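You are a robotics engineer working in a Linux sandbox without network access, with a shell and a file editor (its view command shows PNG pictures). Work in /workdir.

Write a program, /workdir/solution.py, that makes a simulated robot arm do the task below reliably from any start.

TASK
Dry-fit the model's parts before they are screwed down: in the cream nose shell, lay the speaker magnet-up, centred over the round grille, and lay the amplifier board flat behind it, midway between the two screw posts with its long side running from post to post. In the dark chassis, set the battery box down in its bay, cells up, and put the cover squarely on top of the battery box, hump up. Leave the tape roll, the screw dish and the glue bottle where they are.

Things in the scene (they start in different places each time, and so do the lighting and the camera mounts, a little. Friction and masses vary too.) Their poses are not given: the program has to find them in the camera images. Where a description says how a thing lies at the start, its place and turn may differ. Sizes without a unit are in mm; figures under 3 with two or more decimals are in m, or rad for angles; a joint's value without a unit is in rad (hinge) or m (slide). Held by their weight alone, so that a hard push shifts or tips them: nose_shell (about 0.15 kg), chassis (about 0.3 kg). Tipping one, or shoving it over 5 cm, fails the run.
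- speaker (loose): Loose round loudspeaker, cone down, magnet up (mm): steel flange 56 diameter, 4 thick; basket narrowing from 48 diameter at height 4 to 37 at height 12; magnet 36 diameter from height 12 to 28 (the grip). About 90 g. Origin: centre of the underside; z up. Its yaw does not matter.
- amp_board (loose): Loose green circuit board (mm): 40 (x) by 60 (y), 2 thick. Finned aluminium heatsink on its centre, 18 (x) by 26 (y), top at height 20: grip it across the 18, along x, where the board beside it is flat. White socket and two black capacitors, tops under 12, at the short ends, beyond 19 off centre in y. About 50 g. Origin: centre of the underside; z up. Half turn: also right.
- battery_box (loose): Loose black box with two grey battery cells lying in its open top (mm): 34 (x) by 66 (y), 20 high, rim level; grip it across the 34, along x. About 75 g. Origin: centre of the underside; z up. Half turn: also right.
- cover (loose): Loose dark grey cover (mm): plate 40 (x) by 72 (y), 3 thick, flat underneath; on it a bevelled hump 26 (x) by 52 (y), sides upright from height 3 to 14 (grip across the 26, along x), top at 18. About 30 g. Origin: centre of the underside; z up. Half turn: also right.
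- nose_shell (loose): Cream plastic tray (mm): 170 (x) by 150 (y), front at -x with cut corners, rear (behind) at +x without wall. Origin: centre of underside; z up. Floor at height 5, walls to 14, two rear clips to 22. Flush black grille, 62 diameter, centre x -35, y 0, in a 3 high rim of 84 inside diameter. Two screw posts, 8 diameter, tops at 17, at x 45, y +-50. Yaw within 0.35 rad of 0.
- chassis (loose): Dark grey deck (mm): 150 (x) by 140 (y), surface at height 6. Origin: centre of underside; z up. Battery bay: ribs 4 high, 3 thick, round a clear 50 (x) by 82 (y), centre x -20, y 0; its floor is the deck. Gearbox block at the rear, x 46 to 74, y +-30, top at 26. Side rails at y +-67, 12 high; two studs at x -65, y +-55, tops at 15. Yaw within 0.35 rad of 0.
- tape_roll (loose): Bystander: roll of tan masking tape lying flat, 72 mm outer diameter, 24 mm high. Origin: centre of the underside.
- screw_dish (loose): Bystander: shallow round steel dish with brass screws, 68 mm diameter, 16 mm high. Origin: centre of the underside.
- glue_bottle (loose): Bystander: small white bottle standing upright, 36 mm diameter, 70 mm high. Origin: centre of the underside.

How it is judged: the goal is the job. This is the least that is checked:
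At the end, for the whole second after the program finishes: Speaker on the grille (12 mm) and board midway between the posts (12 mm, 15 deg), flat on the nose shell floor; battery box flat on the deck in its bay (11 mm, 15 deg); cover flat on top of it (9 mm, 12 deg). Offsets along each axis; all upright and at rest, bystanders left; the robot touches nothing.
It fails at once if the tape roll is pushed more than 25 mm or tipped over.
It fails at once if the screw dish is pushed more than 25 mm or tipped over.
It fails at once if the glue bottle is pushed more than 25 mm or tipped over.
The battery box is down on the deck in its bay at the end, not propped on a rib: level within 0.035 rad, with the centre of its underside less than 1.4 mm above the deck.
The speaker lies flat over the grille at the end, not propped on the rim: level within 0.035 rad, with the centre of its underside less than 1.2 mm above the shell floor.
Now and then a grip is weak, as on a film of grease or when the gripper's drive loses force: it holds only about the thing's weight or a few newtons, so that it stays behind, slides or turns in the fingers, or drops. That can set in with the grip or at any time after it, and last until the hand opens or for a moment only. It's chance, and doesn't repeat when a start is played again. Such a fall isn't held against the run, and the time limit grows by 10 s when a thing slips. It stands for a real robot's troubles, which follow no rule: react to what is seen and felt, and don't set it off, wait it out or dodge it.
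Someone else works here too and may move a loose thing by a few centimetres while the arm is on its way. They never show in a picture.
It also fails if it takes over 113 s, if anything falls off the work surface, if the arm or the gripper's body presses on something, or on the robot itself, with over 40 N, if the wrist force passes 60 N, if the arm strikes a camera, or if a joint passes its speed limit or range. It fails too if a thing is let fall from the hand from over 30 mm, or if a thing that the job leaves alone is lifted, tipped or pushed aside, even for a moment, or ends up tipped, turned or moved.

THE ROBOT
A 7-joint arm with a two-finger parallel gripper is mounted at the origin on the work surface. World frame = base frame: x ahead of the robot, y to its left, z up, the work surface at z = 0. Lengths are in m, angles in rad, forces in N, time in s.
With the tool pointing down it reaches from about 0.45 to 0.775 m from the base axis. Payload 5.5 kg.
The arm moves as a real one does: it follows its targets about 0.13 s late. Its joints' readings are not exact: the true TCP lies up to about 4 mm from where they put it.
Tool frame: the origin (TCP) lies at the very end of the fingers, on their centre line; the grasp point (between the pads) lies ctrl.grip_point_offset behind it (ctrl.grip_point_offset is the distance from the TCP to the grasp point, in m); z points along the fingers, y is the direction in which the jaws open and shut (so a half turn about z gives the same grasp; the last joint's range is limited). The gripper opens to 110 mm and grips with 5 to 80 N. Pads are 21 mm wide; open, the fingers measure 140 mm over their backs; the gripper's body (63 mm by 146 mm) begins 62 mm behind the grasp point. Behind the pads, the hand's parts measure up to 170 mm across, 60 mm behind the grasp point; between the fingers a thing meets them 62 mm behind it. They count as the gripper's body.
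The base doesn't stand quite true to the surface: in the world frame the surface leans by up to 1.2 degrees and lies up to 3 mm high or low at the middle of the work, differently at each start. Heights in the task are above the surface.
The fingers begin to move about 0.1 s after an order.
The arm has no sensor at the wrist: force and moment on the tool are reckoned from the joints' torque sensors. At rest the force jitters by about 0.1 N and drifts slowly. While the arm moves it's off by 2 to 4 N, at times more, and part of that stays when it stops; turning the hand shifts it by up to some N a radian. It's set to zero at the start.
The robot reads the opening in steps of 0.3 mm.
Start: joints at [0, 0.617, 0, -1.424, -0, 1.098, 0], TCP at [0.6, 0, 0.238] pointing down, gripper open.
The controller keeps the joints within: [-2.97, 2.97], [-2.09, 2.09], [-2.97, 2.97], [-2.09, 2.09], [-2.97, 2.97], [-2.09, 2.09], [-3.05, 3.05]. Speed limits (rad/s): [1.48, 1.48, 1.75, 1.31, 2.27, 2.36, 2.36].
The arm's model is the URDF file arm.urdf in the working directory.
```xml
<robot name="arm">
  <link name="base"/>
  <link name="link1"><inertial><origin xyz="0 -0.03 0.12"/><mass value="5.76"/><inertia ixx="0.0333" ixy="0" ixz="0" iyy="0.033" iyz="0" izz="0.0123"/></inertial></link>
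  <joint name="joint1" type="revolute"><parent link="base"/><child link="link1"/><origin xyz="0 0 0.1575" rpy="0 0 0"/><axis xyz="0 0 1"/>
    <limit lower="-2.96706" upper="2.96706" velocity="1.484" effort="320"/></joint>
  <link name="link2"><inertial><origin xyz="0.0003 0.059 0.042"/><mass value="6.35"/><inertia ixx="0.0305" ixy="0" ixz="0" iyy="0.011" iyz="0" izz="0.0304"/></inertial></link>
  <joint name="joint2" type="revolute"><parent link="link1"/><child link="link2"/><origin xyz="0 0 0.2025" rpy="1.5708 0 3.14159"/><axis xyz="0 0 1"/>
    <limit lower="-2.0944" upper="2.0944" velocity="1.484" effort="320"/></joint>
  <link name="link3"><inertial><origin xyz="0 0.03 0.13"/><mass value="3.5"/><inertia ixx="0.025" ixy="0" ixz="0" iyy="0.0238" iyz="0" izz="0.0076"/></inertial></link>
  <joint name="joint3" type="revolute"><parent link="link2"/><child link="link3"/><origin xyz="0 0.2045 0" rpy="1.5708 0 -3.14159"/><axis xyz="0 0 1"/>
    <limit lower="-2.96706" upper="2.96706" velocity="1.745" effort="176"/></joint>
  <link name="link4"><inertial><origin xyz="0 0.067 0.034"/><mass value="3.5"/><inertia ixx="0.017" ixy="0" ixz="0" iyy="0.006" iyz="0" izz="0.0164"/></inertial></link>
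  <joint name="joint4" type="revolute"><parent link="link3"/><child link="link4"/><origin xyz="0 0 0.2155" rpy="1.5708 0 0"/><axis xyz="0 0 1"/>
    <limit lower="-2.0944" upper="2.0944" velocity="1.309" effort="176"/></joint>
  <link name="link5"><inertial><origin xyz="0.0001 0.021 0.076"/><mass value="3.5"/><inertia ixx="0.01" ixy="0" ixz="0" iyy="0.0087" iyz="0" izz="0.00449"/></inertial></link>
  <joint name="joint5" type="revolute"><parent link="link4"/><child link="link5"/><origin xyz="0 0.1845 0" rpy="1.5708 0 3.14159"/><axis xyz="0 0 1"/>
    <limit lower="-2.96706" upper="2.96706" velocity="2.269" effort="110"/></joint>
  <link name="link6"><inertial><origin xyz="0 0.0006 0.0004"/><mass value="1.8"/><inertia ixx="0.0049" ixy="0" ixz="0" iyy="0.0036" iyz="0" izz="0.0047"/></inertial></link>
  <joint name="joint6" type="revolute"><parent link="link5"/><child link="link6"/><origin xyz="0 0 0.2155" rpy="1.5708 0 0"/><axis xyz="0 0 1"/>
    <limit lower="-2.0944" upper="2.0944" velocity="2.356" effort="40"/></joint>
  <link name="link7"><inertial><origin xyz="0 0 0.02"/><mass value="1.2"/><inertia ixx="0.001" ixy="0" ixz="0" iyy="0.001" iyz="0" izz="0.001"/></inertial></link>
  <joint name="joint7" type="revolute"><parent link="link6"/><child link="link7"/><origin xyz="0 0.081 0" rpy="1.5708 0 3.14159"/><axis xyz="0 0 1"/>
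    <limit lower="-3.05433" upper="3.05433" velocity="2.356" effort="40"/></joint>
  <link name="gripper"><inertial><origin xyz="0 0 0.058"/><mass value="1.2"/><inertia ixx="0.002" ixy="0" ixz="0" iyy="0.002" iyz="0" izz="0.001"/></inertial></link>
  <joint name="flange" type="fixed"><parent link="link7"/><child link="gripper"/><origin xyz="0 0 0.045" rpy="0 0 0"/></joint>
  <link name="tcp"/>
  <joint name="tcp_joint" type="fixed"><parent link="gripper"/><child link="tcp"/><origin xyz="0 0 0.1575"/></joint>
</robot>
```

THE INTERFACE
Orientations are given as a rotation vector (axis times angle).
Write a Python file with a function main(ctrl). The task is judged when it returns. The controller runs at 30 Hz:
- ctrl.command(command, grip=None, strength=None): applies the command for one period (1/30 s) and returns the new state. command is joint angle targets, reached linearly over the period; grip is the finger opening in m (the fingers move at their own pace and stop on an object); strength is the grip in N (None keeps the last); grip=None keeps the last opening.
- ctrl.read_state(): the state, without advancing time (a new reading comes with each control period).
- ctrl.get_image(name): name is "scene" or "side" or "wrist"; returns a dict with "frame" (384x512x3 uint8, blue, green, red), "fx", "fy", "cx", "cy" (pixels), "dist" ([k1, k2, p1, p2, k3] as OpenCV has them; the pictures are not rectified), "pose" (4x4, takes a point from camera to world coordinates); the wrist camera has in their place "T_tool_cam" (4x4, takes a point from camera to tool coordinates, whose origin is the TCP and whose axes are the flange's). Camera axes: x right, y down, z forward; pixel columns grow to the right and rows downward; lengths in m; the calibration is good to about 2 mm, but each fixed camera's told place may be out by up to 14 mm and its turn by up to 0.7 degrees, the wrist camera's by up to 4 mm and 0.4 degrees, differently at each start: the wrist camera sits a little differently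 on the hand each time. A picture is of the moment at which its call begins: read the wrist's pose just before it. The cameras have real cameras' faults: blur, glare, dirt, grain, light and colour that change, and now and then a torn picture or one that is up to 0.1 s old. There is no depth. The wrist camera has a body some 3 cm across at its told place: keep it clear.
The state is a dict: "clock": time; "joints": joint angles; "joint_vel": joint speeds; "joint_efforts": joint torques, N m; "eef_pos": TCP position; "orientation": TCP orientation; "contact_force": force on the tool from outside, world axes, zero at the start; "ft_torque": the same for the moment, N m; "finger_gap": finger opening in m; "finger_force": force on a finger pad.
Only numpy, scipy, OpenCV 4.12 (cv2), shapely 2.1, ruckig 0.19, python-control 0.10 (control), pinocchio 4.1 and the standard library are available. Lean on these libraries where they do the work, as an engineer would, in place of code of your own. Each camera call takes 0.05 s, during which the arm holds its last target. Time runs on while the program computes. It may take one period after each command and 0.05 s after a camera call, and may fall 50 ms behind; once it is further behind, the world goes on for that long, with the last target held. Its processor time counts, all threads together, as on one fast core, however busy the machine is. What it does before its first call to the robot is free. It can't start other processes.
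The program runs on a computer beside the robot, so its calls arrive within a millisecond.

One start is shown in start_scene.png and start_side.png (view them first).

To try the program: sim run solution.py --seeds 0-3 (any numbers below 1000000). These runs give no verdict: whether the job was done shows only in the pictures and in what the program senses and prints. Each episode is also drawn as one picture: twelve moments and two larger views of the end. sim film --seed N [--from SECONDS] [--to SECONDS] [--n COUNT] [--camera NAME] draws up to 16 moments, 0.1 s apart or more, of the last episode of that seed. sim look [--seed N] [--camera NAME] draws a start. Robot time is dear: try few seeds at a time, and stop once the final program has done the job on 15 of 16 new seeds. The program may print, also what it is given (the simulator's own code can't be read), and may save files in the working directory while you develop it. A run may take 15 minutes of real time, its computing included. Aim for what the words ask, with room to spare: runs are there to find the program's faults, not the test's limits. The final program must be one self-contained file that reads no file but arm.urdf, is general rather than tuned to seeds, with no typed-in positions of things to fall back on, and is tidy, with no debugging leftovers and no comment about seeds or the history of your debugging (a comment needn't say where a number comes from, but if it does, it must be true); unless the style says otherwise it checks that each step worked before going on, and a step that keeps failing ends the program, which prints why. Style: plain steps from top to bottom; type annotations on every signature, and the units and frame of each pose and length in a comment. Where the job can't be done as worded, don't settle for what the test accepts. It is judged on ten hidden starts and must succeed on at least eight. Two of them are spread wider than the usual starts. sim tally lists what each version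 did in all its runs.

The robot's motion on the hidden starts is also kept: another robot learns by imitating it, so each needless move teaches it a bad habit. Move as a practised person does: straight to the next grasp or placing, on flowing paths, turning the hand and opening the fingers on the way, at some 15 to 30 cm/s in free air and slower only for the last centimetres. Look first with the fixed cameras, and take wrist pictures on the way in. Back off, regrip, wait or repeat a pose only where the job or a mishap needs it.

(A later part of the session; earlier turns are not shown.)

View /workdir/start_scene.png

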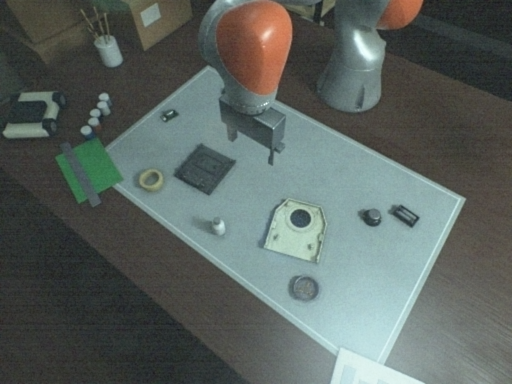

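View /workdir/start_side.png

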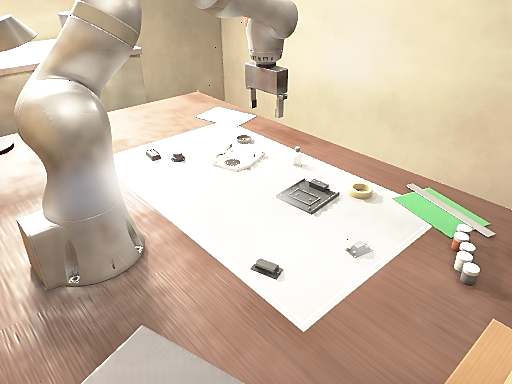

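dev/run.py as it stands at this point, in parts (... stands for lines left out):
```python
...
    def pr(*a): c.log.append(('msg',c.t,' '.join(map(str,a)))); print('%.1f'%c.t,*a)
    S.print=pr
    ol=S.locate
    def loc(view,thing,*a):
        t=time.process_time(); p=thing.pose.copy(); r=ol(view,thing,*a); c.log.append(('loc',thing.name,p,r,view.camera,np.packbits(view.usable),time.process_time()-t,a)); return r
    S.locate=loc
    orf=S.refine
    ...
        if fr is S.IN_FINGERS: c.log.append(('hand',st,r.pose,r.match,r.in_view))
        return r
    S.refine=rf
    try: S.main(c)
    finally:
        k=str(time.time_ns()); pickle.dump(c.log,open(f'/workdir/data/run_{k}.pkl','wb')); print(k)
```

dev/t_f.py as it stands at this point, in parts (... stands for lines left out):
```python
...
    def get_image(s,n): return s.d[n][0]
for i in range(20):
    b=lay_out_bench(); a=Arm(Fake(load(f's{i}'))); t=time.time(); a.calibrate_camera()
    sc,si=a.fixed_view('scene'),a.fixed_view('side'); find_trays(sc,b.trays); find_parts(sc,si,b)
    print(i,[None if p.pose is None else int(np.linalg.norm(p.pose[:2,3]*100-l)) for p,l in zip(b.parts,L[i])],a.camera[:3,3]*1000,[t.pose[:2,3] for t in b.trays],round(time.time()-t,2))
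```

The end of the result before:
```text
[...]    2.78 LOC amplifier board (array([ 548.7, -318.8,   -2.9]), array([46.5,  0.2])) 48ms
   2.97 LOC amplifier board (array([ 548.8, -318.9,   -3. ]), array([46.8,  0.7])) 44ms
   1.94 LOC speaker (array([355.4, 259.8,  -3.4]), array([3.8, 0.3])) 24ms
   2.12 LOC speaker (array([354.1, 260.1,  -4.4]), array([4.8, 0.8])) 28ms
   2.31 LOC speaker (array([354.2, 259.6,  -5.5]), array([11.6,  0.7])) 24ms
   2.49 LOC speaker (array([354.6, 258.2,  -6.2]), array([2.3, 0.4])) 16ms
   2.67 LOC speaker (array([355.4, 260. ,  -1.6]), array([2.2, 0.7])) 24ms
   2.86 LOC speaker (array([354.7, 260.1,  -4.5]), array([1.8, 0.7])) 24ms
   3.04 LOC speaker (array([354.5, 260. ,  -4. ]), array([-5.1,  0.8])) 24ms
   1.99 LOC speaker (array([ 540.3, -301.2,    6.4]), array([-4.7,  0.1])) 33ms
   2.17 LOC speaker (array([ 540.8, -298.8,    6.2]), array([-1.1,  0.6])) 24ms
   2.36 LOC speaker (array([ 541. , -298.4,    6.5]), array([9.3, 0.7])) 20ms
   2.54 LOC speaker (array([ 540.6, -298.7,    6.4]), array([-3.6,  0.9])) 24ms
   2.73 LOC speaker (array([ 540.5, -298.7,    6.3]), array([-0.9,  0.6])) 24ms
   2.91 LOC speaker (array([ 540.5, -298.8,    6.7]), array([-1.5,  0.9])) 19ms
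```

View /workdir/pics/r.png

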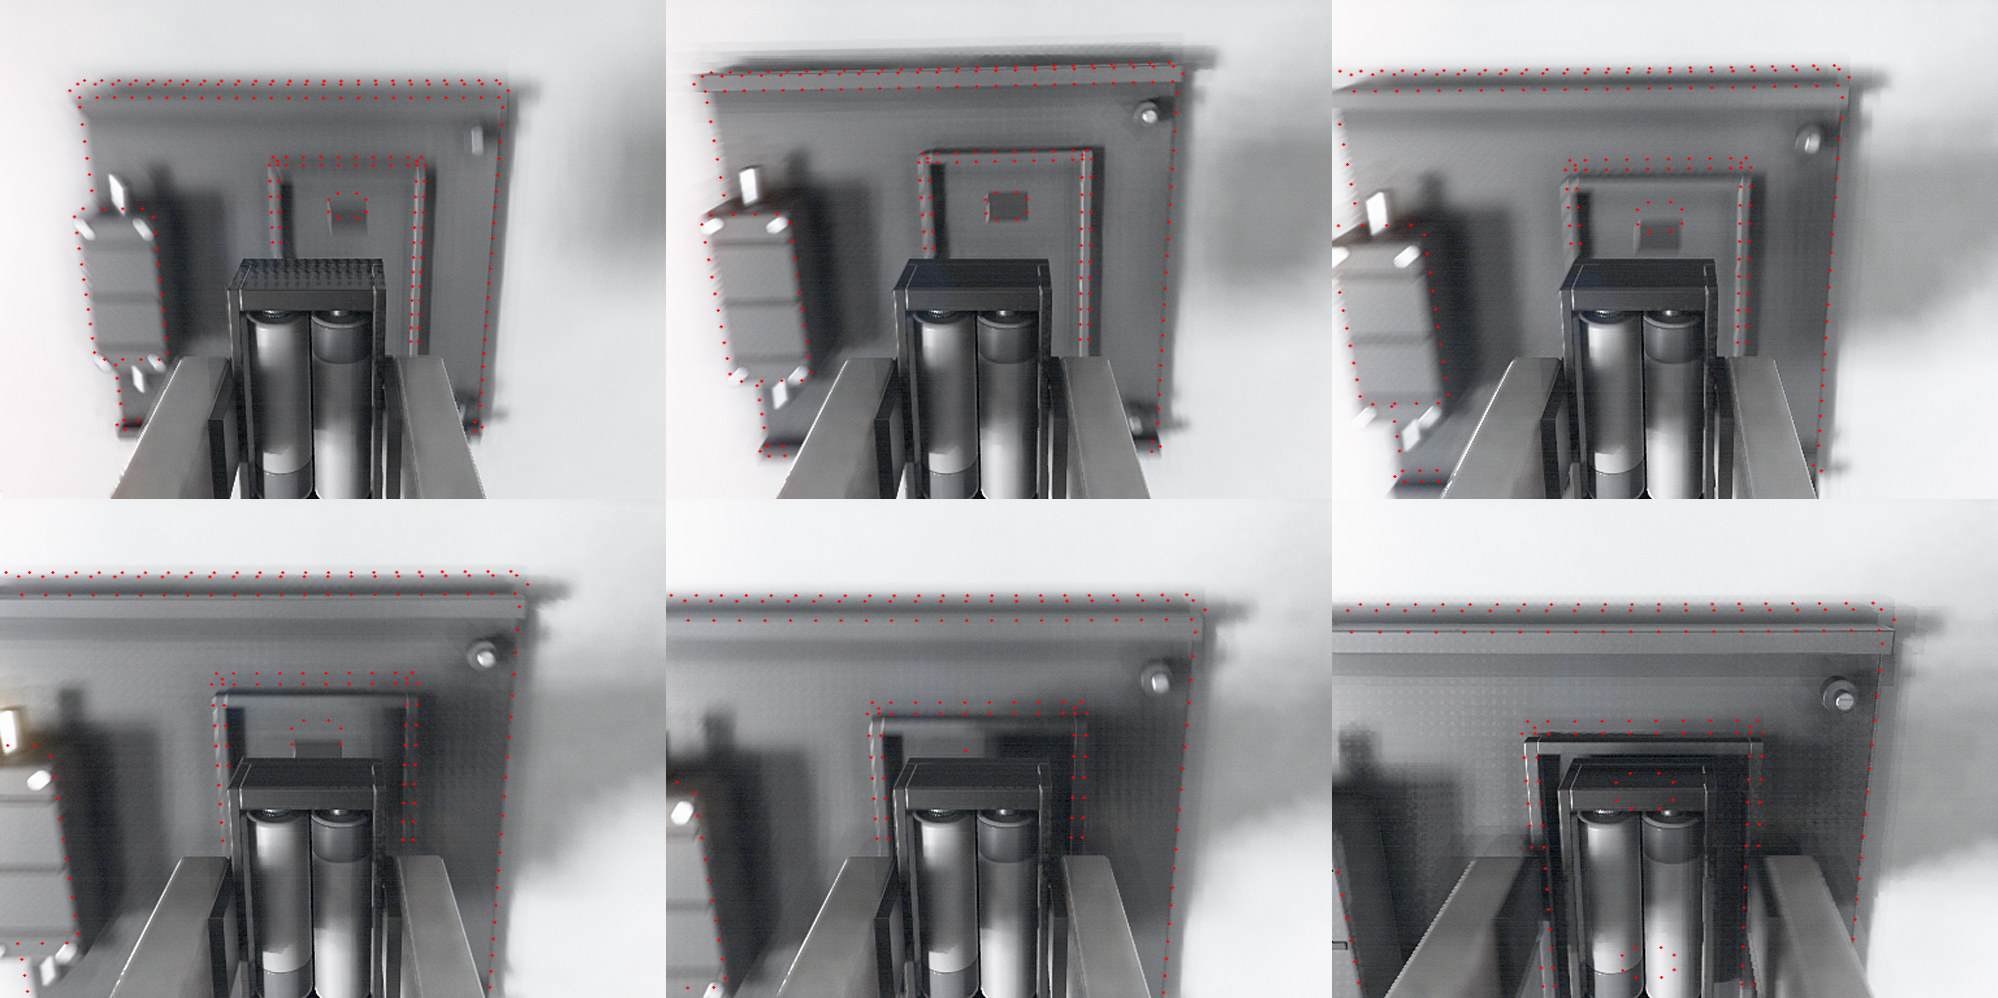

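```bash
cd /workdir; export OMP_NUM_THREADS=1 OPENBLAS_NUM_THREADS=1; python3 - <<'E'
exec(open('dev/ed.py').read())
between('@dataclass\nclass Solid','def rect(','''DARKER, LIGHTER = -1, 1


@dataclass
class Solid:
    """A convex piece of a thing, between two level outlines (corners in m, the thing's frame)."""
    bottom: Array
    top: Array
    edges: str = "t"                         # those that show: t(op), b(ottom), u(pright)
    inside: int = 0                          # DARKER or LIGHTER than what borders it, if known
    weight: float = 1.0                      # how densely its edges are sampled
    shade: tuple[float, float] = (0.3, 0.2)  # brightness of top and sides, as a share of the mat's
    sunk: bool = False                       # it lies in a hollow of another solid, and shows

    @property
    def corners(self) -> Array:
        """All corners (m, the thing's frame), the top ones first."""
        return np.vstack([self.top, self.bottom])


def prism(outline: Array, low: float, high: float, top: Array | None = None, **looks: Any) -> Solid:
    """Solid from an outline and two heights (mm); it tapers if a top outline is given."""
    upper = outline if top is None else top
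    return Solid(np.c_[outline, np.full(len(outline), low)] / 1000,
                 np.c_[upper, np.full(len(upper), high)] / 1000, **looks)


''')
between('class Shape:','def finger_solids','''class Shape:
    """A thing made of solids, listed from the bottom up, with points sampled along its edges."""

    def __init__(self, solids: list[Solid], spacing: float) -> None:
        """spacing: distance (m) between edge points."""
        self.solids = solids
        self.corners = np.vstack([solid.corners for solid in solids])            # m, own frame
        self.radius = float(np.linalg.norm(self.corners[:, :2], axis=1).max())  # m
        samples = []
        for solid in solids:
            lines = {"t": (solid.top, np.roll(solid.top, -1, axis=0)),
                     "b": (solid.bottom, np.roll(solid.bottom, -1, axis=0)),
                     "u": (solid.bottom, solid.top)}
            for start, end in (line for kind in solid.edges for line in zip(*lines[kind])):
                length = np.linalg.norm(end - start)
                count = max(1, round(length * solid.weight / spacing))
                inward = (solid.corners.mean(axis=0) - (start + end) / 2) * [1, 1, 0]
                samples += [(start + (end - start) * (i + 0.5) / count, (end - start) / length,
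                             inward * solid.inside, solid.sunk) for i in range(count)]
        # Each edge point (m, own frame), its edge's direction, and the way to its lighter side.
        self.points, self.tangents, self.lighter, self.sunk = (np.array(column) for column in zip(*samples))
        faces = [np.unique(ConvexHull(solid.corners).equations.round(6), axis=0)
                 for solid in solids if np.ptp(solid.corners[:, 2]) > 0.0015]
        self.faces = np.vstack(faces)  # outward normal and offset of each face that can hide an edge
        self.first_face = np.cumsum([0] + [len(group) for group in faces[:-1]])
        self.clearances = (self.faces[:, :3] @ self.points.T + self.faces[:, 3:] + 1e-4).astype("f4")

    def edges_seen(self, pose: Array, eye: Array) -> Array:
        """Indices of the edge points that the shape does not hide from an eye (m, world)."""
        local_eye = apply(np.linalg.inv(pose), eye)
        rate = (self.faces[:, :3] @ local_eye + self.faces[:, 3]).astype("f4")[:, None] - self.clearances
        crossing = -self.clearances / np.where(rate == 0, np.float32(1e-9), rate)
        enters = np.maximum.reduceat(np.where(rate < 0, crossing, 0), self.first_face)
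        leaves = np.minimum.reduceat(np.where(rate >= 0, crossing, 1), self.first_face)
        return np.flatnonzero(self.sunk | ~(np.maximum(enters, 0) < leaves).any(axis=0))

    def heights_at(self, places: Array) -> Array:
        """Height (m) of its upper side over places (x, y in m, own frame); -inf beside it."""
        return np.max([np.where(contains_xy(Polygon(solid.top), places), solid.top[0, 2], -np.inf)
                       for solid in self.solids], axis=0)


def shell_shape() -> Shape:
    """Nose shell: floor, grille, walls and screw posts."""
    outline = np.array([[85, 75], [-37, 75], [-85, 49.5], [-85, -49.5], [-37, -75], [85, -75]], float)
    return Shape([prism(outline, 0, 5), prism(disc(62, -35), 4, 5.2, inside=DARKER)]
                 + [prism(strip(start, end, 3), 0, 14) for start, end in zip(outline, outline[1:])]
                 + [prism(disc(8, 45, y), 5, 17) for y in (-50, 50)], 0.005)


def chassis_shape() -> Shape:
    """Chassis. Its rails count for little, as their shadows look much like them."""
    return Shape([prism(rect(150, 129.5), 0, 6, inside=DARKER, weight=0.6)]
                 + [prism(rect(150, 4.5, 0, y), 0, 12, weight=0.5) for y in (-67, 67)]
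                 + [prism(rect(3, 88, x), 6, 10) for x in (-46.5, 6.5)]
                 + [prism(rect(50, 3, -20, y), 6, 10, weight=1.5) for y in (-42.5, 42.5)]
                 + [prism(rect(14, 9.5, -20, y), 6, 6.4, inside=DARKER, weight=2) for y in (-25, 25)]
                 + [prism(disc(4.5, -65, y), 14, 15, inside=LIGHTER) for y in (-55, 55)]
                 + [prism(rect(27, 58, 60), 6, 26)]
                 + [prism(disc(4.5, x, y), 26, 27, inside=LIGHTER) for x in (50, 70) for y in (-26, 26)], 0.005)


''')
between('SPEAKER = ','SHELL, CHASSIS','''SPEAKER = Shape([prism(disc(55.7), 0, 4, edges="tb", inside=DARKER, shade=(0.23, 0.15)),
                 prism(disc(48), 4, 12, disc(37), edges="", shade=(0.23, 0.23)),
                 prism(disc(36), 12, 25, edges="", shade=(0.25, 0.25)),
                 prism(disc(33.5), 25, 28, shade=(0.75, 0.25))], 0.003)
BOARD = Shape([prism(rect(40, 60), 0, 2, inside=DARKER, shade=(0.2, 0.2))]
              + [prism(rect(20, 7, 0, y), 2, 10, edges="", shade=(0.75, 0.3)) for y in (-24.5, 24.5)]
              + [prism(rect(18, 26), 2, 20, shade=(0.7, 0.3))], 0.003)
BATTERY = Shape([prism(rect(34, 66), 0, 20, edges="tbu", inside=DARKER, shade=(0.2, 0.15)),
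                 prism(rect(29, 56), 19, 20.2, inside=DARKER, shade=(0.2, 0.2))]
                + [prism(rect(12, 49, x), 13, 14, inside=LIGHTER, shade=(0.63, 0.63), sunk=True)
                   for x in (-7, 7)], 0.003)
COVER = Shape([prism(rect(40, 72), 0, 3, inside=DARKER, shade=(0.3, 0.25)),
               prism(rect(26, 51), 3, 12),
               prism(rect(26, 51), 12, 18, rect(18.5, 50), shade=(0.27, 0.3))], 0.003)
DISH = Shape([prism(disc(68), 0, 16, shade=(0.5, 0.35)), prism(disc(54), 15, 16, shade=(0.65, 0.65))], 0.005)
''')
rep('from shapely import LineString, MultiPoint','from shapely import LineString, MultiPoint, Polygon, contains_xy')
rep('around[2] + min(shape.height / 2, 0.008)','around[2] + 0.008')
save()
E
cat > dev/t_dim.py <<'E'
from bench import *
def batt(p): return Shape([prism(rect(34, 66), 0, 20, edges="tbu", inside=DARKER),prism(rect(29, 56), 19, 20.2, inside=DARKER)]+ [prism(rect(p[0], p[1], x), p[2]-1, p[2], inside=LIGHTER, sunk=True) for x in (-p[3], p[3])], 0.003)
def chas(p): return Shape(CHASSIS.solids[:9]+ [prism(disc(p[0], p[1], y), p[2]-1, p[2], inside=LIGHTER) for y in (-55, 55)]+ [prism(rect(27, 58, 60), 6, 26)]
                 + [prism(disc(p[3], x, y), 26, p[6], inside=LIGHTER) for x in (60-p[4], 60+p[4]) for y in (-p[5], p[5])], 0.005)
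ims=[]
for n,fn,p in (('battery box',batt,[12,49,14,7]),('chassis',chas,[4.5,-65,15,4.5,10,26,27])):
    S=[(v,g) for s,v,g,ve in D[:108] if s==n and np.linalg.norm(ve[:3])<.02][::1]; p=np.array(p,float)
    def ev(p):
        m=fn(p); return [refine(v,m,g,LIES_FLAT*[.15,.15,.2,1,1,.05]) for v,g in S]
    best=np.mean([f.match for f in ev(p)]); print(n,best,len(S))
    for st in (1,1,.5,.5):
        for k in range(len(p)):
            for sg in(-1,1):
                q=p.copy();q[k]+=sg*st
                try: m=np.mean([f.match for f in ev(q)])
                except Exception: continue
                if m>best: best,p=m,q
    print(p,best,[(f.pose-g)[:3,3]*1000 for f,(v,g) in zip(ev(p),S)][2::3])
    for f,(v,g) in list(zip(ev(p),S))[2::3]:
        k=2.4 if fn is batt else 1.25; I=cv2.resize(np.clip(v.frame*1.5,0,255).astype('u1'),None,fx=k,fy=k,interpolation=cv2.INTER_CUBIC); draw(I,v,fn(p),f.pose,k=k)
        ims.append(cv2.getRectSubPix(I,(620,460),tuple((v.project(g[:3,3]+[0,0,.01])*k).tolist())))
grid(ims,3)
E
python3 dev/t_dim.py
```

View /workdir/pics/r.png

```text
battery box 0.3921555164160026 6
[13.  49.  14.5  7. ] 0.4097243956159224 [array([0.17, 0.08, 0.24]), array([ 0.03,  0.13, -0.23])]
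chassis 0.4336717673784138 6
[  4. -65.  15.   4.  10.  26.  27.] 0.4392593819265392 [array([ 0.01,  0.26, -0.04]), array([-0.34,  0.16,  0.22])]
```

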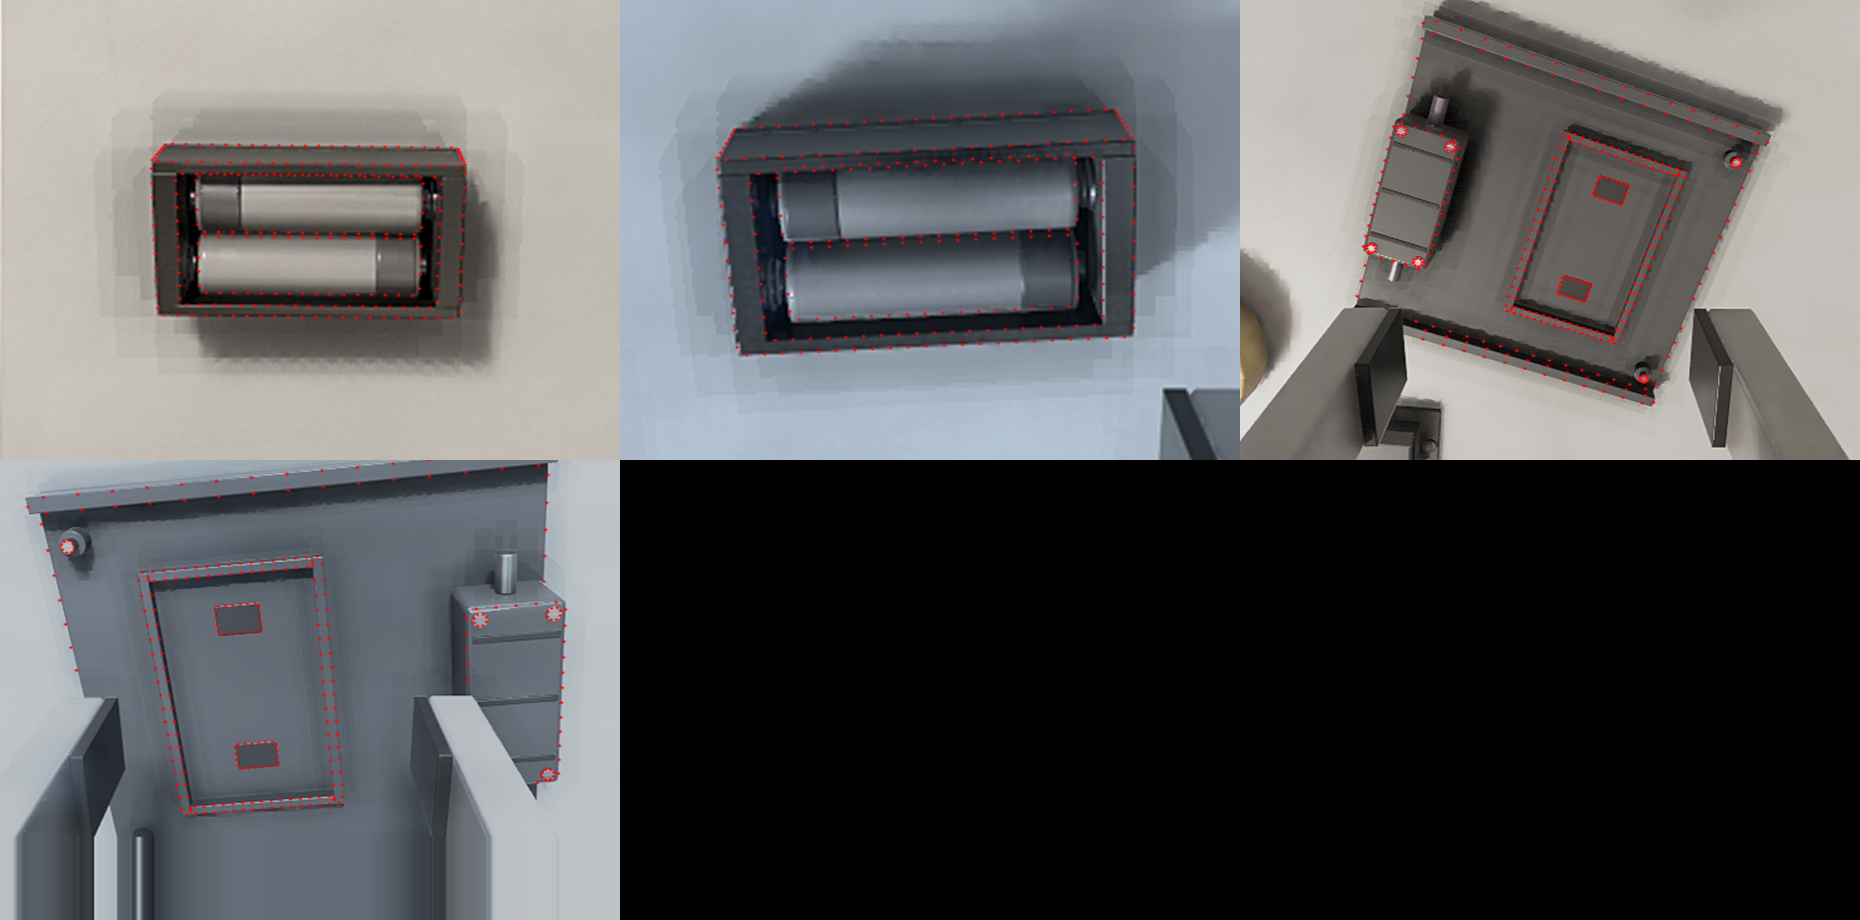

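```bash
cd /workdir; export OMP_NUM_THREADS=1 OPENBLAS_NUM_THREADS=1; python3 - <<'E'
exec(open('dev/ed.py').read())
rep('rect(12, 49, x), 13, 14,','rect(13, 49, x), 13.5, 14.5,'); s=s.replace('disc(4.5,','disc(4,'); rep('rect(150, 129.5)','rect(148.5, 129.5)')
between('# The hand moves in arm coordinates','class Profile','''# The hand always points down, and moves in arm coordinates: radius (m) and bearing (rad) from the
# base, world z (m), and twist (rad) of the hand against the bearing.
RADIUS, BEARING, HEIGHT, TWIST = range(4)


def to_coordinates(tool: Array) -> Array:
    """Arm coordinates of a tool pose."""
    x, y, z = tool[:3, 3]
    bearing = np.arctan2(y, x)
    return np.array([np.hypot(x, y), bearing, z, (yaw_of(tool) - bearing) % (2 * np.pi) - np.pi])


def to_tool_pose(coordinates: Array) -> Array:
    """Tool pose at arm coordinates."""
    radius, bearing, z, twist = coordinates
    return make_pose([radius * np.cos(bearing), radius * np.sin(bearing), z], bearing + twist) @ TOOL_DOWN


''')
rep('Profile([0, 1, 3, 4, 5], [0.6, 1.1, 4.0, 2.0, 2.0], [6.0, 11.0, 30.0, 15.0, 15.0])','Profile([RADIUS, BEARING, TWIST], [0.6, 1.1, 4.0], [6.0, 11.0, 30.0])')
rep('vertical_speed, 1.4, 0.6, 0.6]','vertical_speed, 1.4]')
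s=s[:s.index('# ---------------------------------------------------------------- knowing')]
s+='''# ---------------------------------------------------------------- knowing where things are

LEAST_MATCH = 0.15     # of a fit that is believed
LEAST_LIKENESS = 0.66  # of a patch that may be a part
LEAST_LEAN = 0.1       # rad; a part that seems to lean less is taken to be level


def levelled(pose: Array) -> Array:
    """The pose without its lean."""
    return make_pose(pose[:3, 3], yaw_of(pose))


@dataclass(eq=False)
class Thing:
    """A thing's shape and what is known of its pose."""
    name: str
    shape: Shape
    pose: Array | None = None
    fixes: list[Array] = field(default_factory=list)  # poses from the latest wrist pictures
    sure: bool = False                                # the latest fix agrees with an earlier one
    misses: int = 0                                   # wrist pictures since it was last sure
    handled: bool = False                             # it has been in the hand, so may lie on anything

    def shift(self, first: Array, second: Array) -> float:
        """Largest sideways distance (m) of a point of the thing between two poses."""
        turn = 0.0 if self.shape is SPEAKER else wrap_half_turn(yaw_of(first) - yaw_of(second))
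        return float(np.linalg.norm((first - second)[:2, 3]) + abs(turn) * self.shape.radius)

    def expect_at(self, pose: Array | None) -> None:
        """Start afresh from a guessed pose."""
        self.pose, self.fixes, self.sure, self.misses = pose, [], False, 0

    def note(self, fix: Array | None) -> None:
        """Take in the pose from a wrist picture; one that stands alone may be from a late or torn picture."""
        agreeing = [old for old in self.fixes[-2:] if fix is not None
                    and self.shift(fix, old) < 0.005 and abs(fix[2, 3] - old[2, 3]) < 0.005]
        was_sure, self.sure = self.sure, bool(agreeing)
        self.misses = 0 if self.sure else self.misses + 1
        if fix is None:
            return
        self.fixes.append(fix)
        if self.sure or not was_sure:
            self.pose = fix.copy()
            self.pose[:3, 3] = np.median([pose[:3, 3] for pose in agreeing + [fix]], axis=0)


@dataclass(eq=False, kw_only=True)
class Part(Thing):
    """A thing to be fitted; the jaws close along its x axis."""
    tray: Thing
    seat: Array                        # pose it should have, in its tray's frame
    width: float                       # m across the grip
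    tip_heights: tuple[float, float]   # m above its underside: usual and highest place of the fingertips
    goes_on: "Part | None" = None
    rests_at: Array | None = None      # pose in its tray's frame, once it is seen to be seated
    recognised: bool = False           # a wrist picture has shown that it is this part
    mishaps: int = 0

    def target(self) -> Array:
        """Pose at which to set it down."""
        if self.goes_on is None:
            return self.tray.pose @ self.seat
        below = self.goes_on.rests_at
        return self.tray.pose @ make_pose([*below[:2, 3], self.seat[2, 3]], yaw_of(below))

    def is_seated(self) -> bool:
        """Whether it lies where it belongs, close enough to be clear of ribs and rims."""
        target = self.target()
        return (self.shift(self.pose, target) < 0.007 and lean_of(self.pose) < LEAST_LEAN
                and abs(self.pose[2, 3] - target[2, 3]) < 0.005)


@dataclass
class Bench:
    """The things of the job and the surface they lie on."""
    trays: list[Thing]
    parts: list[Part]
    soundings: dict[Thing, Array] = field(default_factory=dict)  # m, world: where each met the surface
    decoys: list[Array] = field(default_factory=list)            # m, world: patches that proved to be no part

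    def to_fit(self) -> list[Part]:
        """Parts not yet seated."""
        return [part for part in self.parts if part.rests_at is None]

    def others(self, thing: Thing) -> list[Thing]:
        """All the other things that have been found."""
        return [other for other in self.trays + self.parts if other is not thing and other.pose is not None]

    def surface(self, place: Array, without: Thing | None = None) -> tuple[float, float]:
        """Height of the surface at a place (x, y in m, world) and its uncertainty (both m)."""
        points = np.array([point for thing, point in self.soundings.items() if thing is not without]).reshape(-1, 3)
        middle, noise = np.array([np.mean(REACH), 0.0]), 0.0015
        terms = np.c_[np.ones(len(points)), points[:, :2] - middle]
        covariance = np.linalg.inv(np.diag(np.array([0.003, 0.012, 0.012]) ** -2) + terms.T @ terms / noise ** 2)
        here = np.r_[1.0, place - middle]
        return here @ covariance @ terms.T @ points[:, 2] / noise ** 2, np.sqrt(here @ covariance @ here + noise ** 2)

    def tops(self, places: Array, thing: Thing) -> Array:
        """Height (m, world) of the surface, or whatever else than the thing lies on it, at places (m, world)."""
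        centre = places[:, :2].mean(axis=0)
        heights = np.full(len(places), self.surface(centre)[0])
        for other in self.others(thing):
            if np.linalg.norm(other.pose[:2, 3] - centre) < other.shape.radius + 0.06:
                local = apply(np.linalg.inv(levelled(other.pose)), places)[:, :2]
                heights = np.maximum(heights, other.pose[2, 3] + other.shape.heights_at(local))
        return heights

    def resting_height(self, thing: Thing, pose: Array) -> tuple[float, bool]:
        """Height (m, world) at which a thing so posed would rest, and whether it would stay so."""
        if not thing.handled:
            return self.surface(pose[:2, 3], thing)[0], True
        underside = apply(pose, thing.shape.underside)
        gaps = underside[:, 2] - self.tops(underside, thing)
        contacts = MultiPoint(underside[gaps < gaps.min() + 0.003, :2]).convex_hull
        return pose[2, 3] - gaps.min(), contacts.distance(Point(pose[:2, 3])) < 0.004


def locate(view: View, thing: Thing, yaws: Array, bench: Bench, may_lean: bool = False) -> Array | None:
    """Pose of a thing near where it is expected in a wrist picture, if it shows."""
    doubt = 0.001 if thing.handled else bench.surface(thing.pose[:2, 3], thing)[1]  # m, of its resting height
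    lean = 0.08 if may_lean else 0.012
    freedom = np.array([0.008, 0.008, 1.5 * doubt, lean, lean, 0.2])

    def settled(pose: Array, raised: float = 0.0) -> Array:
        """The pose slid along the line of sight to its resting height, plus raised (m)."""
        sight = pose[:3, 3] - view.eye
        rise = bench.resting_height(thing, pose)[0] + raised - pose[2, 3]
        return make_pose(sight * rise / sight[2]) @ pose

    def rated(start: Array) -> tuple[float, Fit]:
        """The fit from a start, and its worth, which is less for a pose that could not be at rest."""
        fit = refine(view, thing.shape, start, freedom)
        height, stable = bench.resting_height(thing, fit.pose)
        afloat = (fit.pose[2, 3] - height) / (0.003 + 2 * doubt)
        return fit.match * np.sqrt(fit.in_view) * np.exp(-0.5 * afloat ** 2) * (1 if stable else 0.7), fit

    expected = settled(thing.pose) if thing.fixes else make_pose(
        [0, 0, bench.resting_height(thing, thing.pose)[0] - thing.pose[2, 3]]) @ thing.pose
    reach = min(0.06 + 0.01 * thing.misses, 0.12)
    found = search(view, thing.shape, expected[:3, 3], (reach, reach), yaws, 0.0025, 3 if may_lean else 2)
    fits = [rated(start) for start in [expected] + [settled(pose) for pose in found]]
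    best = max(fits, key=lambda fit: fit[0])[1].pose
    starts = [settled(best, raised) for raised in (-1.5 * doubt, 1.5 * doubt)]
    if may_lean:
        leans = [np.r_[0, 0, 0, tip, 0] for tip in ((0.2, 0), (-0.2, 0), (0, 0.2), (0, -0.2))]
        starts += [settled(levelled(best) @ pin.exp6(tip).homogeneous) for tip in leans]
    worth, fit = max(fits + [rated(start) for start in starts], key=lambda fit: fit[0])
    if fit.match < LEAST_MATCH or worth < LEAST_MATCH / 2:
        return None
    return fit.pose if lean_of(fit.pose) > LEAST_LEAN else levelled(fit.pose)


def look_at_tray(view: View, tray: Thing, bench: Bench) -> None:
    """Update the pose of a tray, and of the parts seated in it, from a wrist picture."""
    seated = [part for part in bench.parts if part.tray is tray and part.rests_at is not None]
    view = view.without([apply(part.pose, part.shape.corners) for part in seated])
    tray.note(locate(view, tray, yaw_of(tray.pose) + np.linspace(-0.16, 0.16, 5), bench))
    if tray.sure:
        bench.soundings[tray] = tray.pose[:3, 3].copy()
    for part in seated:
        part.pose = tray.pose @ part.rests_at


def look_at_part(view: View, part: Part, bench: Bench) -> None:
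    """Update the pose of a part from a wrist picture."""
    yaws = np.zeros(1) if part.shape is SPEAKER else np.arange(16) * np.pi / 16
    if part.handled:
        for tray in bench.trays:
            if not tray.sure and np.linalg.norm((tray.pose - part.pose)[:2, 3]) < tray.shape.radius:
                look_at_tray(view, tray, bench)
        part.note(locate(view, part, yaws, bench, may_lean=True))
        return
    known = bench.trays + [other for other in bench.parts if other.recognised and other is not part]
    view = view.without([apply(other.pose, other.shape.corners) for other in known])
    part.note(locate(view, part, yaws, bench))
    if part.sure:
        if not part.recognised:
            recognise(view, part, bench)
        bench.soundings[part] = part.pose[:3, 3].copy()


def recognise(view: View, part: Part, bench: Bench) -> None:
    """Check close up which part this is; if the fixed cameras mixed two up, exchange them."""
    doubtful = [other for other in bench.parts if not other.recognised]
    scores, poses = likeness(view, [other.shape for other in doubtful] + [DISH], part.pose[:3, 3])
    scores[doubtful.index(part)] += 0.04  # the fixed cameras' say
    best = scores.argmax()
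    if best == len(doubtful) or scores[best] < LEAST_LIKENESS:
        raise Lost(part, "the thing taken for it is no part")
    actual = doubtful[best]
    actual.recognised = True
    if actual is not part:
        part.expect_at(actual.pose)
        actual.expect_at(poses[best])
        raise Mishap(f"the thing taken for it is the {actual.name}")


def find_trays(view: View, trays: list[Thing]) -> None:
    """Look for the trays all over the space in front of the arm, masking each as it is found."""
    for tray in trays:
        middle = np.array([np.mean(REACH), 0.0, 0.0])
        tray.expect_at(search(view, tray.shape, middle, (0.21, 0.39), np.linspace(-0.36, 0.36, 9), 0.003, 1)[0])
        view = view.without([apply(tray.pose, tray.shape.corners)])


def sightings(view: View, parts: list[Part], bench: Bench) -> list[tuple[Array, list[Array]]]:
    """For each dark patch that may be one of the parts, its likeness to each and the pose it would have."""
    view = view.without([apply(thing.pose, thing.shape.corners) for thing in bench.trays + bench.parts
                         if thing not in parts and thing.pose is not None])
    spots = [spot for spot in dark_spots(view) if all(np.linalg.norm(spot - decoy) > 0.045 for decoy in bench.decoys)]
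    found = [likeness(view, [part.shape for part in parts] + [DISH], spot) for spot in spots[:9]]
    return [(scores[:-1], poses[:-1]) for scores, poses in found if scores[:-1].max() > max(LEAST_LIKENESS, scores[-1])]


def find_parts(scene: View, side: View, bench: Bench) -> None:
    """Tell the loose parts apart in the fixed pictures; the side one also shows what the arm hides."""
    parts = [part for part in bench.to_fit() if not part.recognised]
    spots, from_side = sightings(scene, parts, bench), sightings(side, parts, bench)
    offsets = np.array([[(a[0] - b[0])[:3, 3] for _, b in from_side] for _, a in spots])
    offsets = offsets.reshape(len(spots), len(from_side), 3)
    apart = np.minimum(np.linalg.norm(offsets, axis=2), 0.07)
    pairs = {j: i for i, j in zip(*linear_sum_assignment(apart ** 2)) if apart[i, j] < 0.07}
    side_to_scene = make_pose(np.median([offsets[i, j] for j, i in pairs.items()] or [np.zeros(3)], axis=0))
    for j, (scores, poses) in enumerate(from_side):
        if j in pairs:
            spots[pairs[j]][0][:] += 0.4 * (scores - scores.max()) + 0.02
        elif not scene.is_usable(scene.project(poses[0][:3, 3] + 0.03 * BALL)).all():
            spots.append((scores, [side_to_scene @ pose for pose in poses]))
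    if spots:
        for i, k in zip(*linear_sum_assignment([scores for scores, _ in spots], maximize=True)):
            parts[k].expect_at(spots[i][1][k])


def align_with_wrist(view: View, bench: Bench) -> None:
    """Take out the scene camera's offset, as shown by the trays that are also in a wrist picture."""
    fixes = {tray: locate(view, tray, yaw_of(tray.pose) + np.linspace(-0.08, 0.08, 3), bench) for tray in bench.trays
             if view.is_usable(view.project(apply(tray.pose, tray.shape.points))).mean() > 0.4}
    fixes = {tray: fix for tray, fix in fixes.items() if fix is not None and tray.shift(fix, tray.pose) < 0.04}
    if fixes:
        offset = make_pose(np.mean([(fix - tray.pose)[:3, 3] for tray, fix in fixes.items()], axis=0))
        for thing in bench.trays + bench.parts:
            if thing.pose is not None:
                thing.expect_at(fixes.get(thing, offset @ thing.pose))
        bench.soundings.update({tray: fix[:3, 3].copy() for tray, fix in fixes.items()})


# ---------------------------------------------------------------- the steps of the job

CRUISE = 0.09      # m above a grasp or placing; clears the glue bottle, the tallest thing
CLEAR = 0.035      # m above a grasp or placing from where the hand may move sideways
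SLACK = 0.010      # m between each open finger and the part
MOST_MISHAPS = 5   # per part
IN_FINGERS = np.array([0.0005, 0.005, 0.005, 0.12, 0.005, 0.005])  # freedom of a held part, see refine()


def hand_goal(pose: Array, grip: Array, is_round: bool, twist: float) -> Array:
    """Arm coordinates for a part at a level pose, turned as near to a twist (rad) as its symmetry allows.

    grip: pose of the tool in the part's frame.
    """
    plain = to_coordinates(pose @ grip)[TWIST]
    wanted = twist if is_round else twist + wrap_half_turn(plain - twist)
    if abs(wanted) > 2.9:
        wanted -= np.copysign(np.pi, wanted)
    return to_coordinates(pose @ make_pose([0, 0, 0], wanted - plain) @ grip)


def home_in(arm: Arm, thing: Thing, aim: Callable[[float], Array], look: Callable[[View], None],
            is_over: Callable[[], bool], press: float) -> float | None:
    """Glide over a goal and down to it in one motion, correcting it with wrist pictures of a thing.

    aim gives the goal (arm coordinates) nearest to a twist (rad), look takes in a picture, and is_over
    says whether to break off. The descent ends on contact, or press (m) below the goal.
    Returns the height (m) above the goal at which it ended, or None if it was broken off.
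    """
    twist, since_picture, deadline = arm.at[TWIST], 0, arm.state["clock"] + 12
    while thing.misses < 12 and arm.state["clock"] < deadline:
        if is_over():
            return None
        goal = aim(twist)
        twist, floor = goal[TWIST], goal[HEIGHT]
        if thing.sure and not REACH[0] - 0.005 < goal[RADIUS] < REACH[1] + 0.005:
            raise GiveUp(f"the {thing.name} is out of reach")
        goal[RADIUS] = np.clip(goal[RADIUS], *REACH)
        aside = float(np.linalg.norm((goal - arm.at) * [1, goal[RADIUS], 0, 0.04]))
        above, height = arm.at[HEIGHT] - floor, arm.tool[2, 3] - floor  # m, as ordered and as read
        if height < 0.025 and arm.push > (2.0 if height < 0.006 else 6.0):
            arm.halt_at(arm.tool[2, 3] + 0.001)
            return height
        if thing.sure and aside < 0.003 and abs(height + press) < 0.001:
            return height

        # The hand sinks along a funnel over the goal, and enters its neck once the pictures agree.
        # It climbs only to travel, to get clear for a correction, or to widen its view.
        funnel = np.interp(aside, [0.004, 0.01, 0.02, 0.04, 0.5], [-press, CLEAR, 0.07, CRUISE, 0.25])
        least = CRUISE if aside > 0.06 else CLEAR if aside > 0.01 else -press
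        if not thing.sure:
            funnel = max(funnel, CLEAR)
            least = least if thing.misses < 4 else min(0.025 * thing.misses, 0.17)
        goal[HEIGHT] = floor + max(least, min(funnel, above))
        if aside > 0.01 and above < 0.02:
            goal[arm.sideways.axes] = arm.at[arm.sideways.axes]
        sinking = np.interp(above, [0.0, 0.04, 0.08, 0.12], [0.012, 0.1, 0.13, LIFT_SPEED])
        if thing.handled and above < CLEAR:  # after a mishap the fingers may meet something
            sinking = min(sinking, 0.025)
        speed = LIFT_SPEED if goal[HEIGHT] > arm.at[HEIGHT] + 0.003 else sinking

        since_picture += 1
        picture = since_picture >= 4 and aside < 0.05 and arm.sweep < 0.16 and (above > 0.005 or not thing.sure)
        arm.step(goal, speed, SHUTTER / 2 if picture else 0.0)
        if picture:
            since_picture = 0
            look(arm.wrist_view())
    raise Lost(thing, f"the wrist camera cannot make out the {thing.name}")


def plan_grasp(part: Part, bench: Bench, twist: float) -> Array:
    """Arm coordinates of a grasp near a twist (rad) at which the open fingers clear the things around."""
    is_round, (usual, highest) = part.shape is SPEAKER, part.tip_heights
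    # Points (m, tool frame) under the open fingers, and a little beyond.
    across = part.width / 2 + np.linspace(0.002, SLACK + 0.018, 9)
    fingers = np.array(list(product(np.linspace(-0.013, 0.013, 7), np.r_[across, -across], [0.0])))
    grip = make_pose([0, 0, usual + 0.02 * np.sin(lean_of(part.pose))], np.pi / 2) @ TOOL_DOWN
    centre = make_pose(apply(part.pose, np.array([0, 0, usual + 0.004])) - [0, 0, usual + 0.004], yaw_of(part.pose))
    options = []
    for turn in (0, 0.4, -0.4, 0.8, -0.8, 1.2, -1.2, 1.6) if is_round else (0,):
        goal = hand_goal(centre, grip, is_round, twist + turn)
        goal[HEIGHT] = max(goal[HEIGHT], bench.tops(apply(to_tool_pose(goal), fingers), part).max() + 0.002)
        options.append(goal)
    goal = min(options, key=lambda option: round(option[HEIGHT], 4))
    goal[HEIGHT] = min(goal[HEIGHT], part.pose[2, 3] + highest)
    return goal


def pick_up(arm: Arm, part: Part, bench: Bench) -> Array | None:
    """Grasp a part and start lifting it.

    Returns its pose in the tool frame, or None if it is found lying in its seat already.
    """
    def look(view: View) -> None:
        nonlocal grasp
        look_at_part(view, part, bench)
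        grasp = plan_grasp(part, bench, grasp[TWIST])

    def is_seated() -> bool:
        return part.sure and part.tray.sure and part.is_seated()

    arm.opening = part.width + 2 * SLACK
    part.expect_at(part.pose)
    grasp = plan_grasp(part, bench, arm.at[TWIST])
    if home_in(arm, part, lambda _: grasp.copy(), look, is_seated, 0.0) is None:
        return None
    if arm.tool[2, 3] > part.pose[2, 3] + part.tip_heights[1] + 0.002:
        arm.lift(arm.at[HEIGHT] + CLEAR, arm.at[HEIGHT] + 0.02)
        raise Mishap("a finger met something on the way down")
    arm.move_fingers(0.0)
    part.handled = True
    if abs(arm.gap - part.width) > 0.003:
        closed_to = arm.gap
        arm.move_fingers(part.width + 2 * SLACK)
        arm.lift(arm.at[HEIGHT] + CRUISE, arm.at[HEIGHT] + CLEAR)
        raise Mishap(f"the fingers closed to {closed_to * 1000:.0f} mm")
    held = TOOL_DOWN @ make_pose([0, 0, 0], -np.pi / 2)  # the jaws centre and square the part
    held[[0, 2], 3] = apply(np.linalg.inv(arm.tool), part.pose[:3, 3])[[0, 2]]
    arm.lift(arm.at[HEIGHT] + CRUISE, arm.at[HEIGHT] + CLEAR)
    return held


def set_down(arm: Arm, part: Part, held: Array, bench: Bench) -> None:
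    """Carry a part to its seat, lower it until it touches and let go. held: its pose in the tool frame."""
    last_seen, last_held = held, part.pose  # in the tool frame and in the world

    def aim(twist: float) -> Array:
        tool = to_tool_pose(arm.at)
        hanging = levelled(tool @ held)
        hanging[2, 3] = apply(tool @ held, part.shape.corners)[:, 2].min()
        return hand_goal(part.target(), np.linalg.inv(hanging) @ tool, part.shape is SPEAKER, twist)

    def look(view: View) -> None:
        nonlocal held, last_seen
        fit = refine(view, part.shape, arm.tool @ held, IN_FINGERS)
        look_at_tray(view.without([apply(fit.pose, part.shape.corners)]), part.tray, bench)
        seen = np.linalg.inv(arm.tool) @ fit.pose
        slid, unsteady = (np.linalg.norm(apply(seen - old, part.shape.corners), axis=1).max()
                          for old in (held, last_seen))
        if fit.match > LEAST_MATCH and slid > 0.006 and unsteady < 0.003:
            held = seen
        last_seen = seen

    def has_slipped() -> bool:
        nonlocal last_held
        if arm.gap < part.width - 0.004:
            return True
        last_held = arm.tool @ held
        return False

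    part.tray.expect_at(part.tray.pose)
    part.pose = None
    try:
        ended = home_in(arm, part.tray, aim, look, has_slipped, 0.004)
    except Lost as lost:
        raise GiveUp(str(lost)) from lost
    part.expect_at(levelled(last_held))
    if ended is None:
        part.pose[2, 3] = bench.resting_height(part, part.pose)[0]
        raise Mishap("it slipped from the fingers")
    arm.move_fingers(part.width + 2 * SLACK)


def confirm_seated(arm: Arm, part: Part, bench: Bench) -> None:
    """Check in a wrist picture that a part just let go lies in its seat."""
    let_go_at = part.pose
    for _ in range(3):
        part.expect_at(let_go_at)
        part.note(locate(arm.wrist_view(), part, np.array([yaw_of(let_go_at)]), bench))
        if part.fixes and part.is_seated():
            return
    arm.lift(arm.at[HEIGHT] + CRUISE, arm.at[HEIGHT] + CLEAR)
    raise Mishap("it did not come to rest in its seat")


def fit_part(arm: Arm, part: Part, bench: Bench) -> None:
    """Take one part to its seat and leave it there, with the hand on its way up."""
    held = pick_up(arm, part, bench)
    if held is not None:
        set_down(arm, part, held, bench)
        confirm_seated(arm, part, bench)
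    part.rests_at = levelled(np.linalg.inv(part.tray.pose) @ part.pose)
    x, y = apply(np.linalg.inv(part.target()), part.pose[:3, 3])[:2] * 1000
    print(f"{part.name}: seated, seen {x:+.1f} mm and {y:+.1f} mm off centre")
    grasp_height = part.pose[2, 3] + part.tip_heights[0]
    arm.lift(grasp_height + CRUISE, grasp_height + CLEAR)


def next_part(arm: Arm, bench: Bench) -> Part:
    """The nearest part that can be fitted now, after another look round if none has been found."""
    for _ in range(3):
        ready = [part for part in bench.to_fit()
                 if part.pose is not None and (part.goes_on is None or part.goes_on.rests_at is not None)]
        if ready:
            return min(ready, key=lambda part: (not part.handled, np.linalg.norm((part.pose - arm.tool)[:2, 3])))
        arm.stop()
        find_parts(arm.fixed_view("scene"), arm.fixed_view("side"), bench)
    raise GiveUp("no camera shows the " + " or ".join(part.name for part in bench.to_fit() if part.pose is None))


def lay_out_bench() -> Bench:
    """The job: which part goes where (seats in m, in the tray's frame) and how it is held (m)."""
    shell, chassis = Thing("nose shell", SHELL), Thing("chassis", CHASSIS)
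    speaker = Part("speaker", SPEAKER, tray=shell, seat=make_pose([-0.035, 0, 0.005]),
                   width=0.036, tip_heights=(0.015, 0.023))
    board = Part("amplifier board", BOARD, tray=shell, seat=make_pose([0.045, 0, 0.005]),
                 width=0.018, tip_heights=(0.007, 0.016))
    battery = Part("battery box", BATTERY, tray=chassis, seat=make_pose([-0.02, 0, 0.006]),
                   width=0.034, tip_heights=(0.008, 0.016))
    cover = Part("cover", COVER, tray=chassis, seat=make_pose([-0.02, 0, 0.026]), goes_on=battery,
                 width=0.026, tip_heights=(0.007, 0.011))
    return Bench([chassis, shell], [speaker, board, battery, cover])


def main(ctrl: Any) -> None:
    """Look round, then fit the parts one by one."""
    bench, arm = lay_out_bench(), Arm(ctrl)
    arm.calibrate_camera()
    scene = arm.fixed_view("scene")
    find_trays(scene, bench.trays)
    find_parts(scene, arm.fixed_view("side"), bench)
    align_with_wrist(arm.wrist_view(), bench)
    try:
        while bench.to_fit():
            part = next_part(arm, bench)
            try:
                fit_part(arm, part, bench)
            except Mishap as mishap:
                print(f"{part.name}: {mishap}")
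                part.mishaps += 1
                if part.mishaps > MOST_MISHAPS:
                    raise GiveUp(f"the {part.name} keeps going wrong") from mishap
                if isinstance(mishap, Lost):
                    if not part.recognised:
                        bench.decoys.append(part.pose[:3, 3] * [1, 1, 0])
                    part.pose, part.recognised = None, False
        print("All four parts are fitted.")
    except GiveUp as reason:
        print(f"Stopped: {reason}.")
    arm.stop()
'''
s=s.replace('Lost(part, "','Lost("').replace('Lost(thing, f"','Lost(f"')
rep('''class GiveUp''','''class Lost(Mishap):
    """A thing is not where it was thought to be."""


class GiveUp''')
rep('Polygon, contains_xy','Point, Polygon, contains_xy'); rep('LineString, ',''); rep('from collections import deque\n','from collections import deque\nfrom copy import copy\n')
rep('''        samples = []
''','''        grid = np.array(list(product(np.arange(-13, 14) * 0.003, repeat=2)))
        grid = grid[contains_xy(Polygon(solids[0].bottom).buffer(-0.002), grid)]
        self.underside = np.c_[grid, np.zeros(len(grid))]  # m, own frame: points a part may rest on
        samples = []
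''')
between('    def mask_out','    def is_usable','''    def without(self, bodies: Sequence[Array]) -> "View":
        """The same picture with convex bodies masked, each given by its corners (m, world)."""
        view = copy(self)
        view.usable = self.usable.copy()
        for corners in bodies:
            hull = cv2.convexHull(self.project(corners).round().astype(np.int32))
            cv2.fillConvexPoly(view.usable, hull, 0)
            cv2.polylines(view.usable, [hull], True, 0, 5)
        return view

''')
between("        for solid in finger_solids(self.gap):\n            view.mask_out","    def fixed_view",'''        return view.without([apply(self.tool, solid.corners) for solid in finger_solids(self.gap)])

''')
between('''        view = View(image, np.asarray(image["pose"]))''','# ------------------------------------------------------------',"""        pin.forwardKinematics(self.model, self.data, np.array(self.state["joints"]))
        centres = [np.zeros(3)] + [self.data.oMi[joint].translation for joint in (2, 4, 6, 7)]
        links = [np.vstack([start + radius * BALL, end + radius * BALL])
                 for start, end, radius in zip(centres, centres[1:], (0.115, 0.095, 0.085, 0.06))]
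        hand = [solid.corners for solid in [prism(rect(63, 146), -160, -74)] + finger_solids(self.gap)]
        hand.append(self.camera[:3, 3] + 0.02 * BALL)
        return View(image, np.asarray(image["pose"])).without(links + [apply(self.tool, body) for body in hand])


""")
rep('''    def calibrate_camera''','''    def stop(self) -> None:
        """Come to rest, rising a little more."""
        goal = self.at + [0, 0, 0.04, 0]
        for _ in range(15):
            self.step(goal)

    def calibrate_camera''')
save()
E
python3 - <<'E'
s=open('/workdir/dev/run.py').read()
s=s.replace('def loc(view,thing,*a):','def loc(view,thing,*a,**k):').replace('ol(view,thing,*a)','ol(view,thing,*a,**k)').replace('time.process_time()-t,a)','time.process_time()-t,k)')
s=s.replace("    try: S.main","""    ok=S.likeness
    def lk(view,shapes,spot):
        r=ok(view,shapes,spot)
        if view.eye[2]<.45: c.log.append(('msg',c.t,'likeness %s'%np.round(r[0],2)))
        return r
    S.likeness=lk
    try: S.main""")
open('/workdir/dev/run.py','w').write(s)
s=open('/workdir/dev/t_f.py').read()
s=s.replace("find_parts(sc,si,b)","find_parts(sc,si,b); o=[None if p.pose is None else int(np.linalg.norm(p.pose[:2,3]*100-l)) for p,l in zip(b.parts,L[i])]; P=[t.pose for t in b.trays]; align_with_wrist(a.wrist_view(),b)")
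s=s[:s.index("    print(i")]+"    print(i,o,[(t.pose-p)[:3,3]*1000 for t,p in zip(b.trays,P)],len(b.soundings),round(time.time()-t,2))\n"
open('/workdir/dev/t_f.py','w').write(s)
E
python3 dev/t_f.py
```

```text
0 [0, 1, 1, 0] [array([11.07,  3.02,  0.5 ]), array([18.12,  1.1 ,  6.33])] 2 0.45
1 [1, 0, 1, 3] [array([-10.2 ,  -6.19,   2.97]), array([-10.2 ,  -6.19,   2.97])] 1 0.34
2 [1, 1, 1, 2] [array([  1.04, -18.12,   1.75]), array([  2.95, -14.82,   1.52])] 2 0.47
3 [1, 1, 1, 0] [array([-4.07, -3.7 ,  1.05]), array([-8.96, -3.05, -2.39])] 2 0.41
4 [1, 1, 0, 0] [array([13.45,  5.59,  7.27]), array([16.26,  0.35,  4.52])] 2 0.45
5 [4, 3, 1, 1] [array([-1.27,  1.01,  3.96]), array([ 0.65,  5.84, -0.19])] 2 0.49
6 [1, 1, 0, 0] [array([-6.74,  2.49,  6.35]), array([-6.74,  2.49,  6.35])] 1 0.39
7 [0, 0, 1, 1] [array([12.81, -8.97,  7.07]), array([15.12, -9.42,  2.45])] 2 0.43
8 [1, 1, 1, 1] [array([-10.6 ,   0.65,   3.8 ]), array([-16.16,   1.36,   2.5 ])] 2 0.38
9 [1, 1, 1, 2] [array([ 3.16, -3.82,  0.08]), array([  7.24, -12.49,   2.83])] 2 0.44
10 [0, 1, 1, 1] [array([ -0.87, -10.58,   4.31]), array([ -0.87, -10.58,   4.31])] 1 0.38
11 [1, 0, None, 0] [array([6.52, 5.34, 3.43]), array([ 7.6 ,  3.85, -1.07])] 2 0.46
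12 [1, 1, 0, 1] [array([-9.78, -2.87, -0.65]), array([-2.13, -2.21,  5.  ])] 2 0.47
13 [1, 0, 1, 0] [array([ 8.65, -6.94,  2.5 ]), array([ 8.65, -6.94,  2.5 ])] 1 0.39
14 [1, 75, 0, 1] [array([ 3.36, -9.92,  0.8 ]), array([  1.75, -13.9 ,   3.43])] 2 0.35
15 [1, 0, 0, 1] [array([0.96, 3.2 , 2.21]), array([ -3.67, -12.6 ,  -3.16])] 2 0.5
16 [1, 1, 0, 1] [array([ -9.57, -17.78,   5.04]), array([ -6.38, -23.86,   1.43])] 2 0.44
17 [1, 0, 2, 1] [array([-8.19, -3.39,  3.53]), array([-7.45, -3.29,  3.43])] 2 0.44
18 [0, 1, 1, 1] [array([-4.1 , -9.48,  5.64]), array([ -3.03, -13.27,   3.33])] 2 0.44
19 [1, 1, 2, 0] [array([  9.05, -11.63,  -0.34]), array([  9.05, -11.63,  -0.34])] 1 0.34
```

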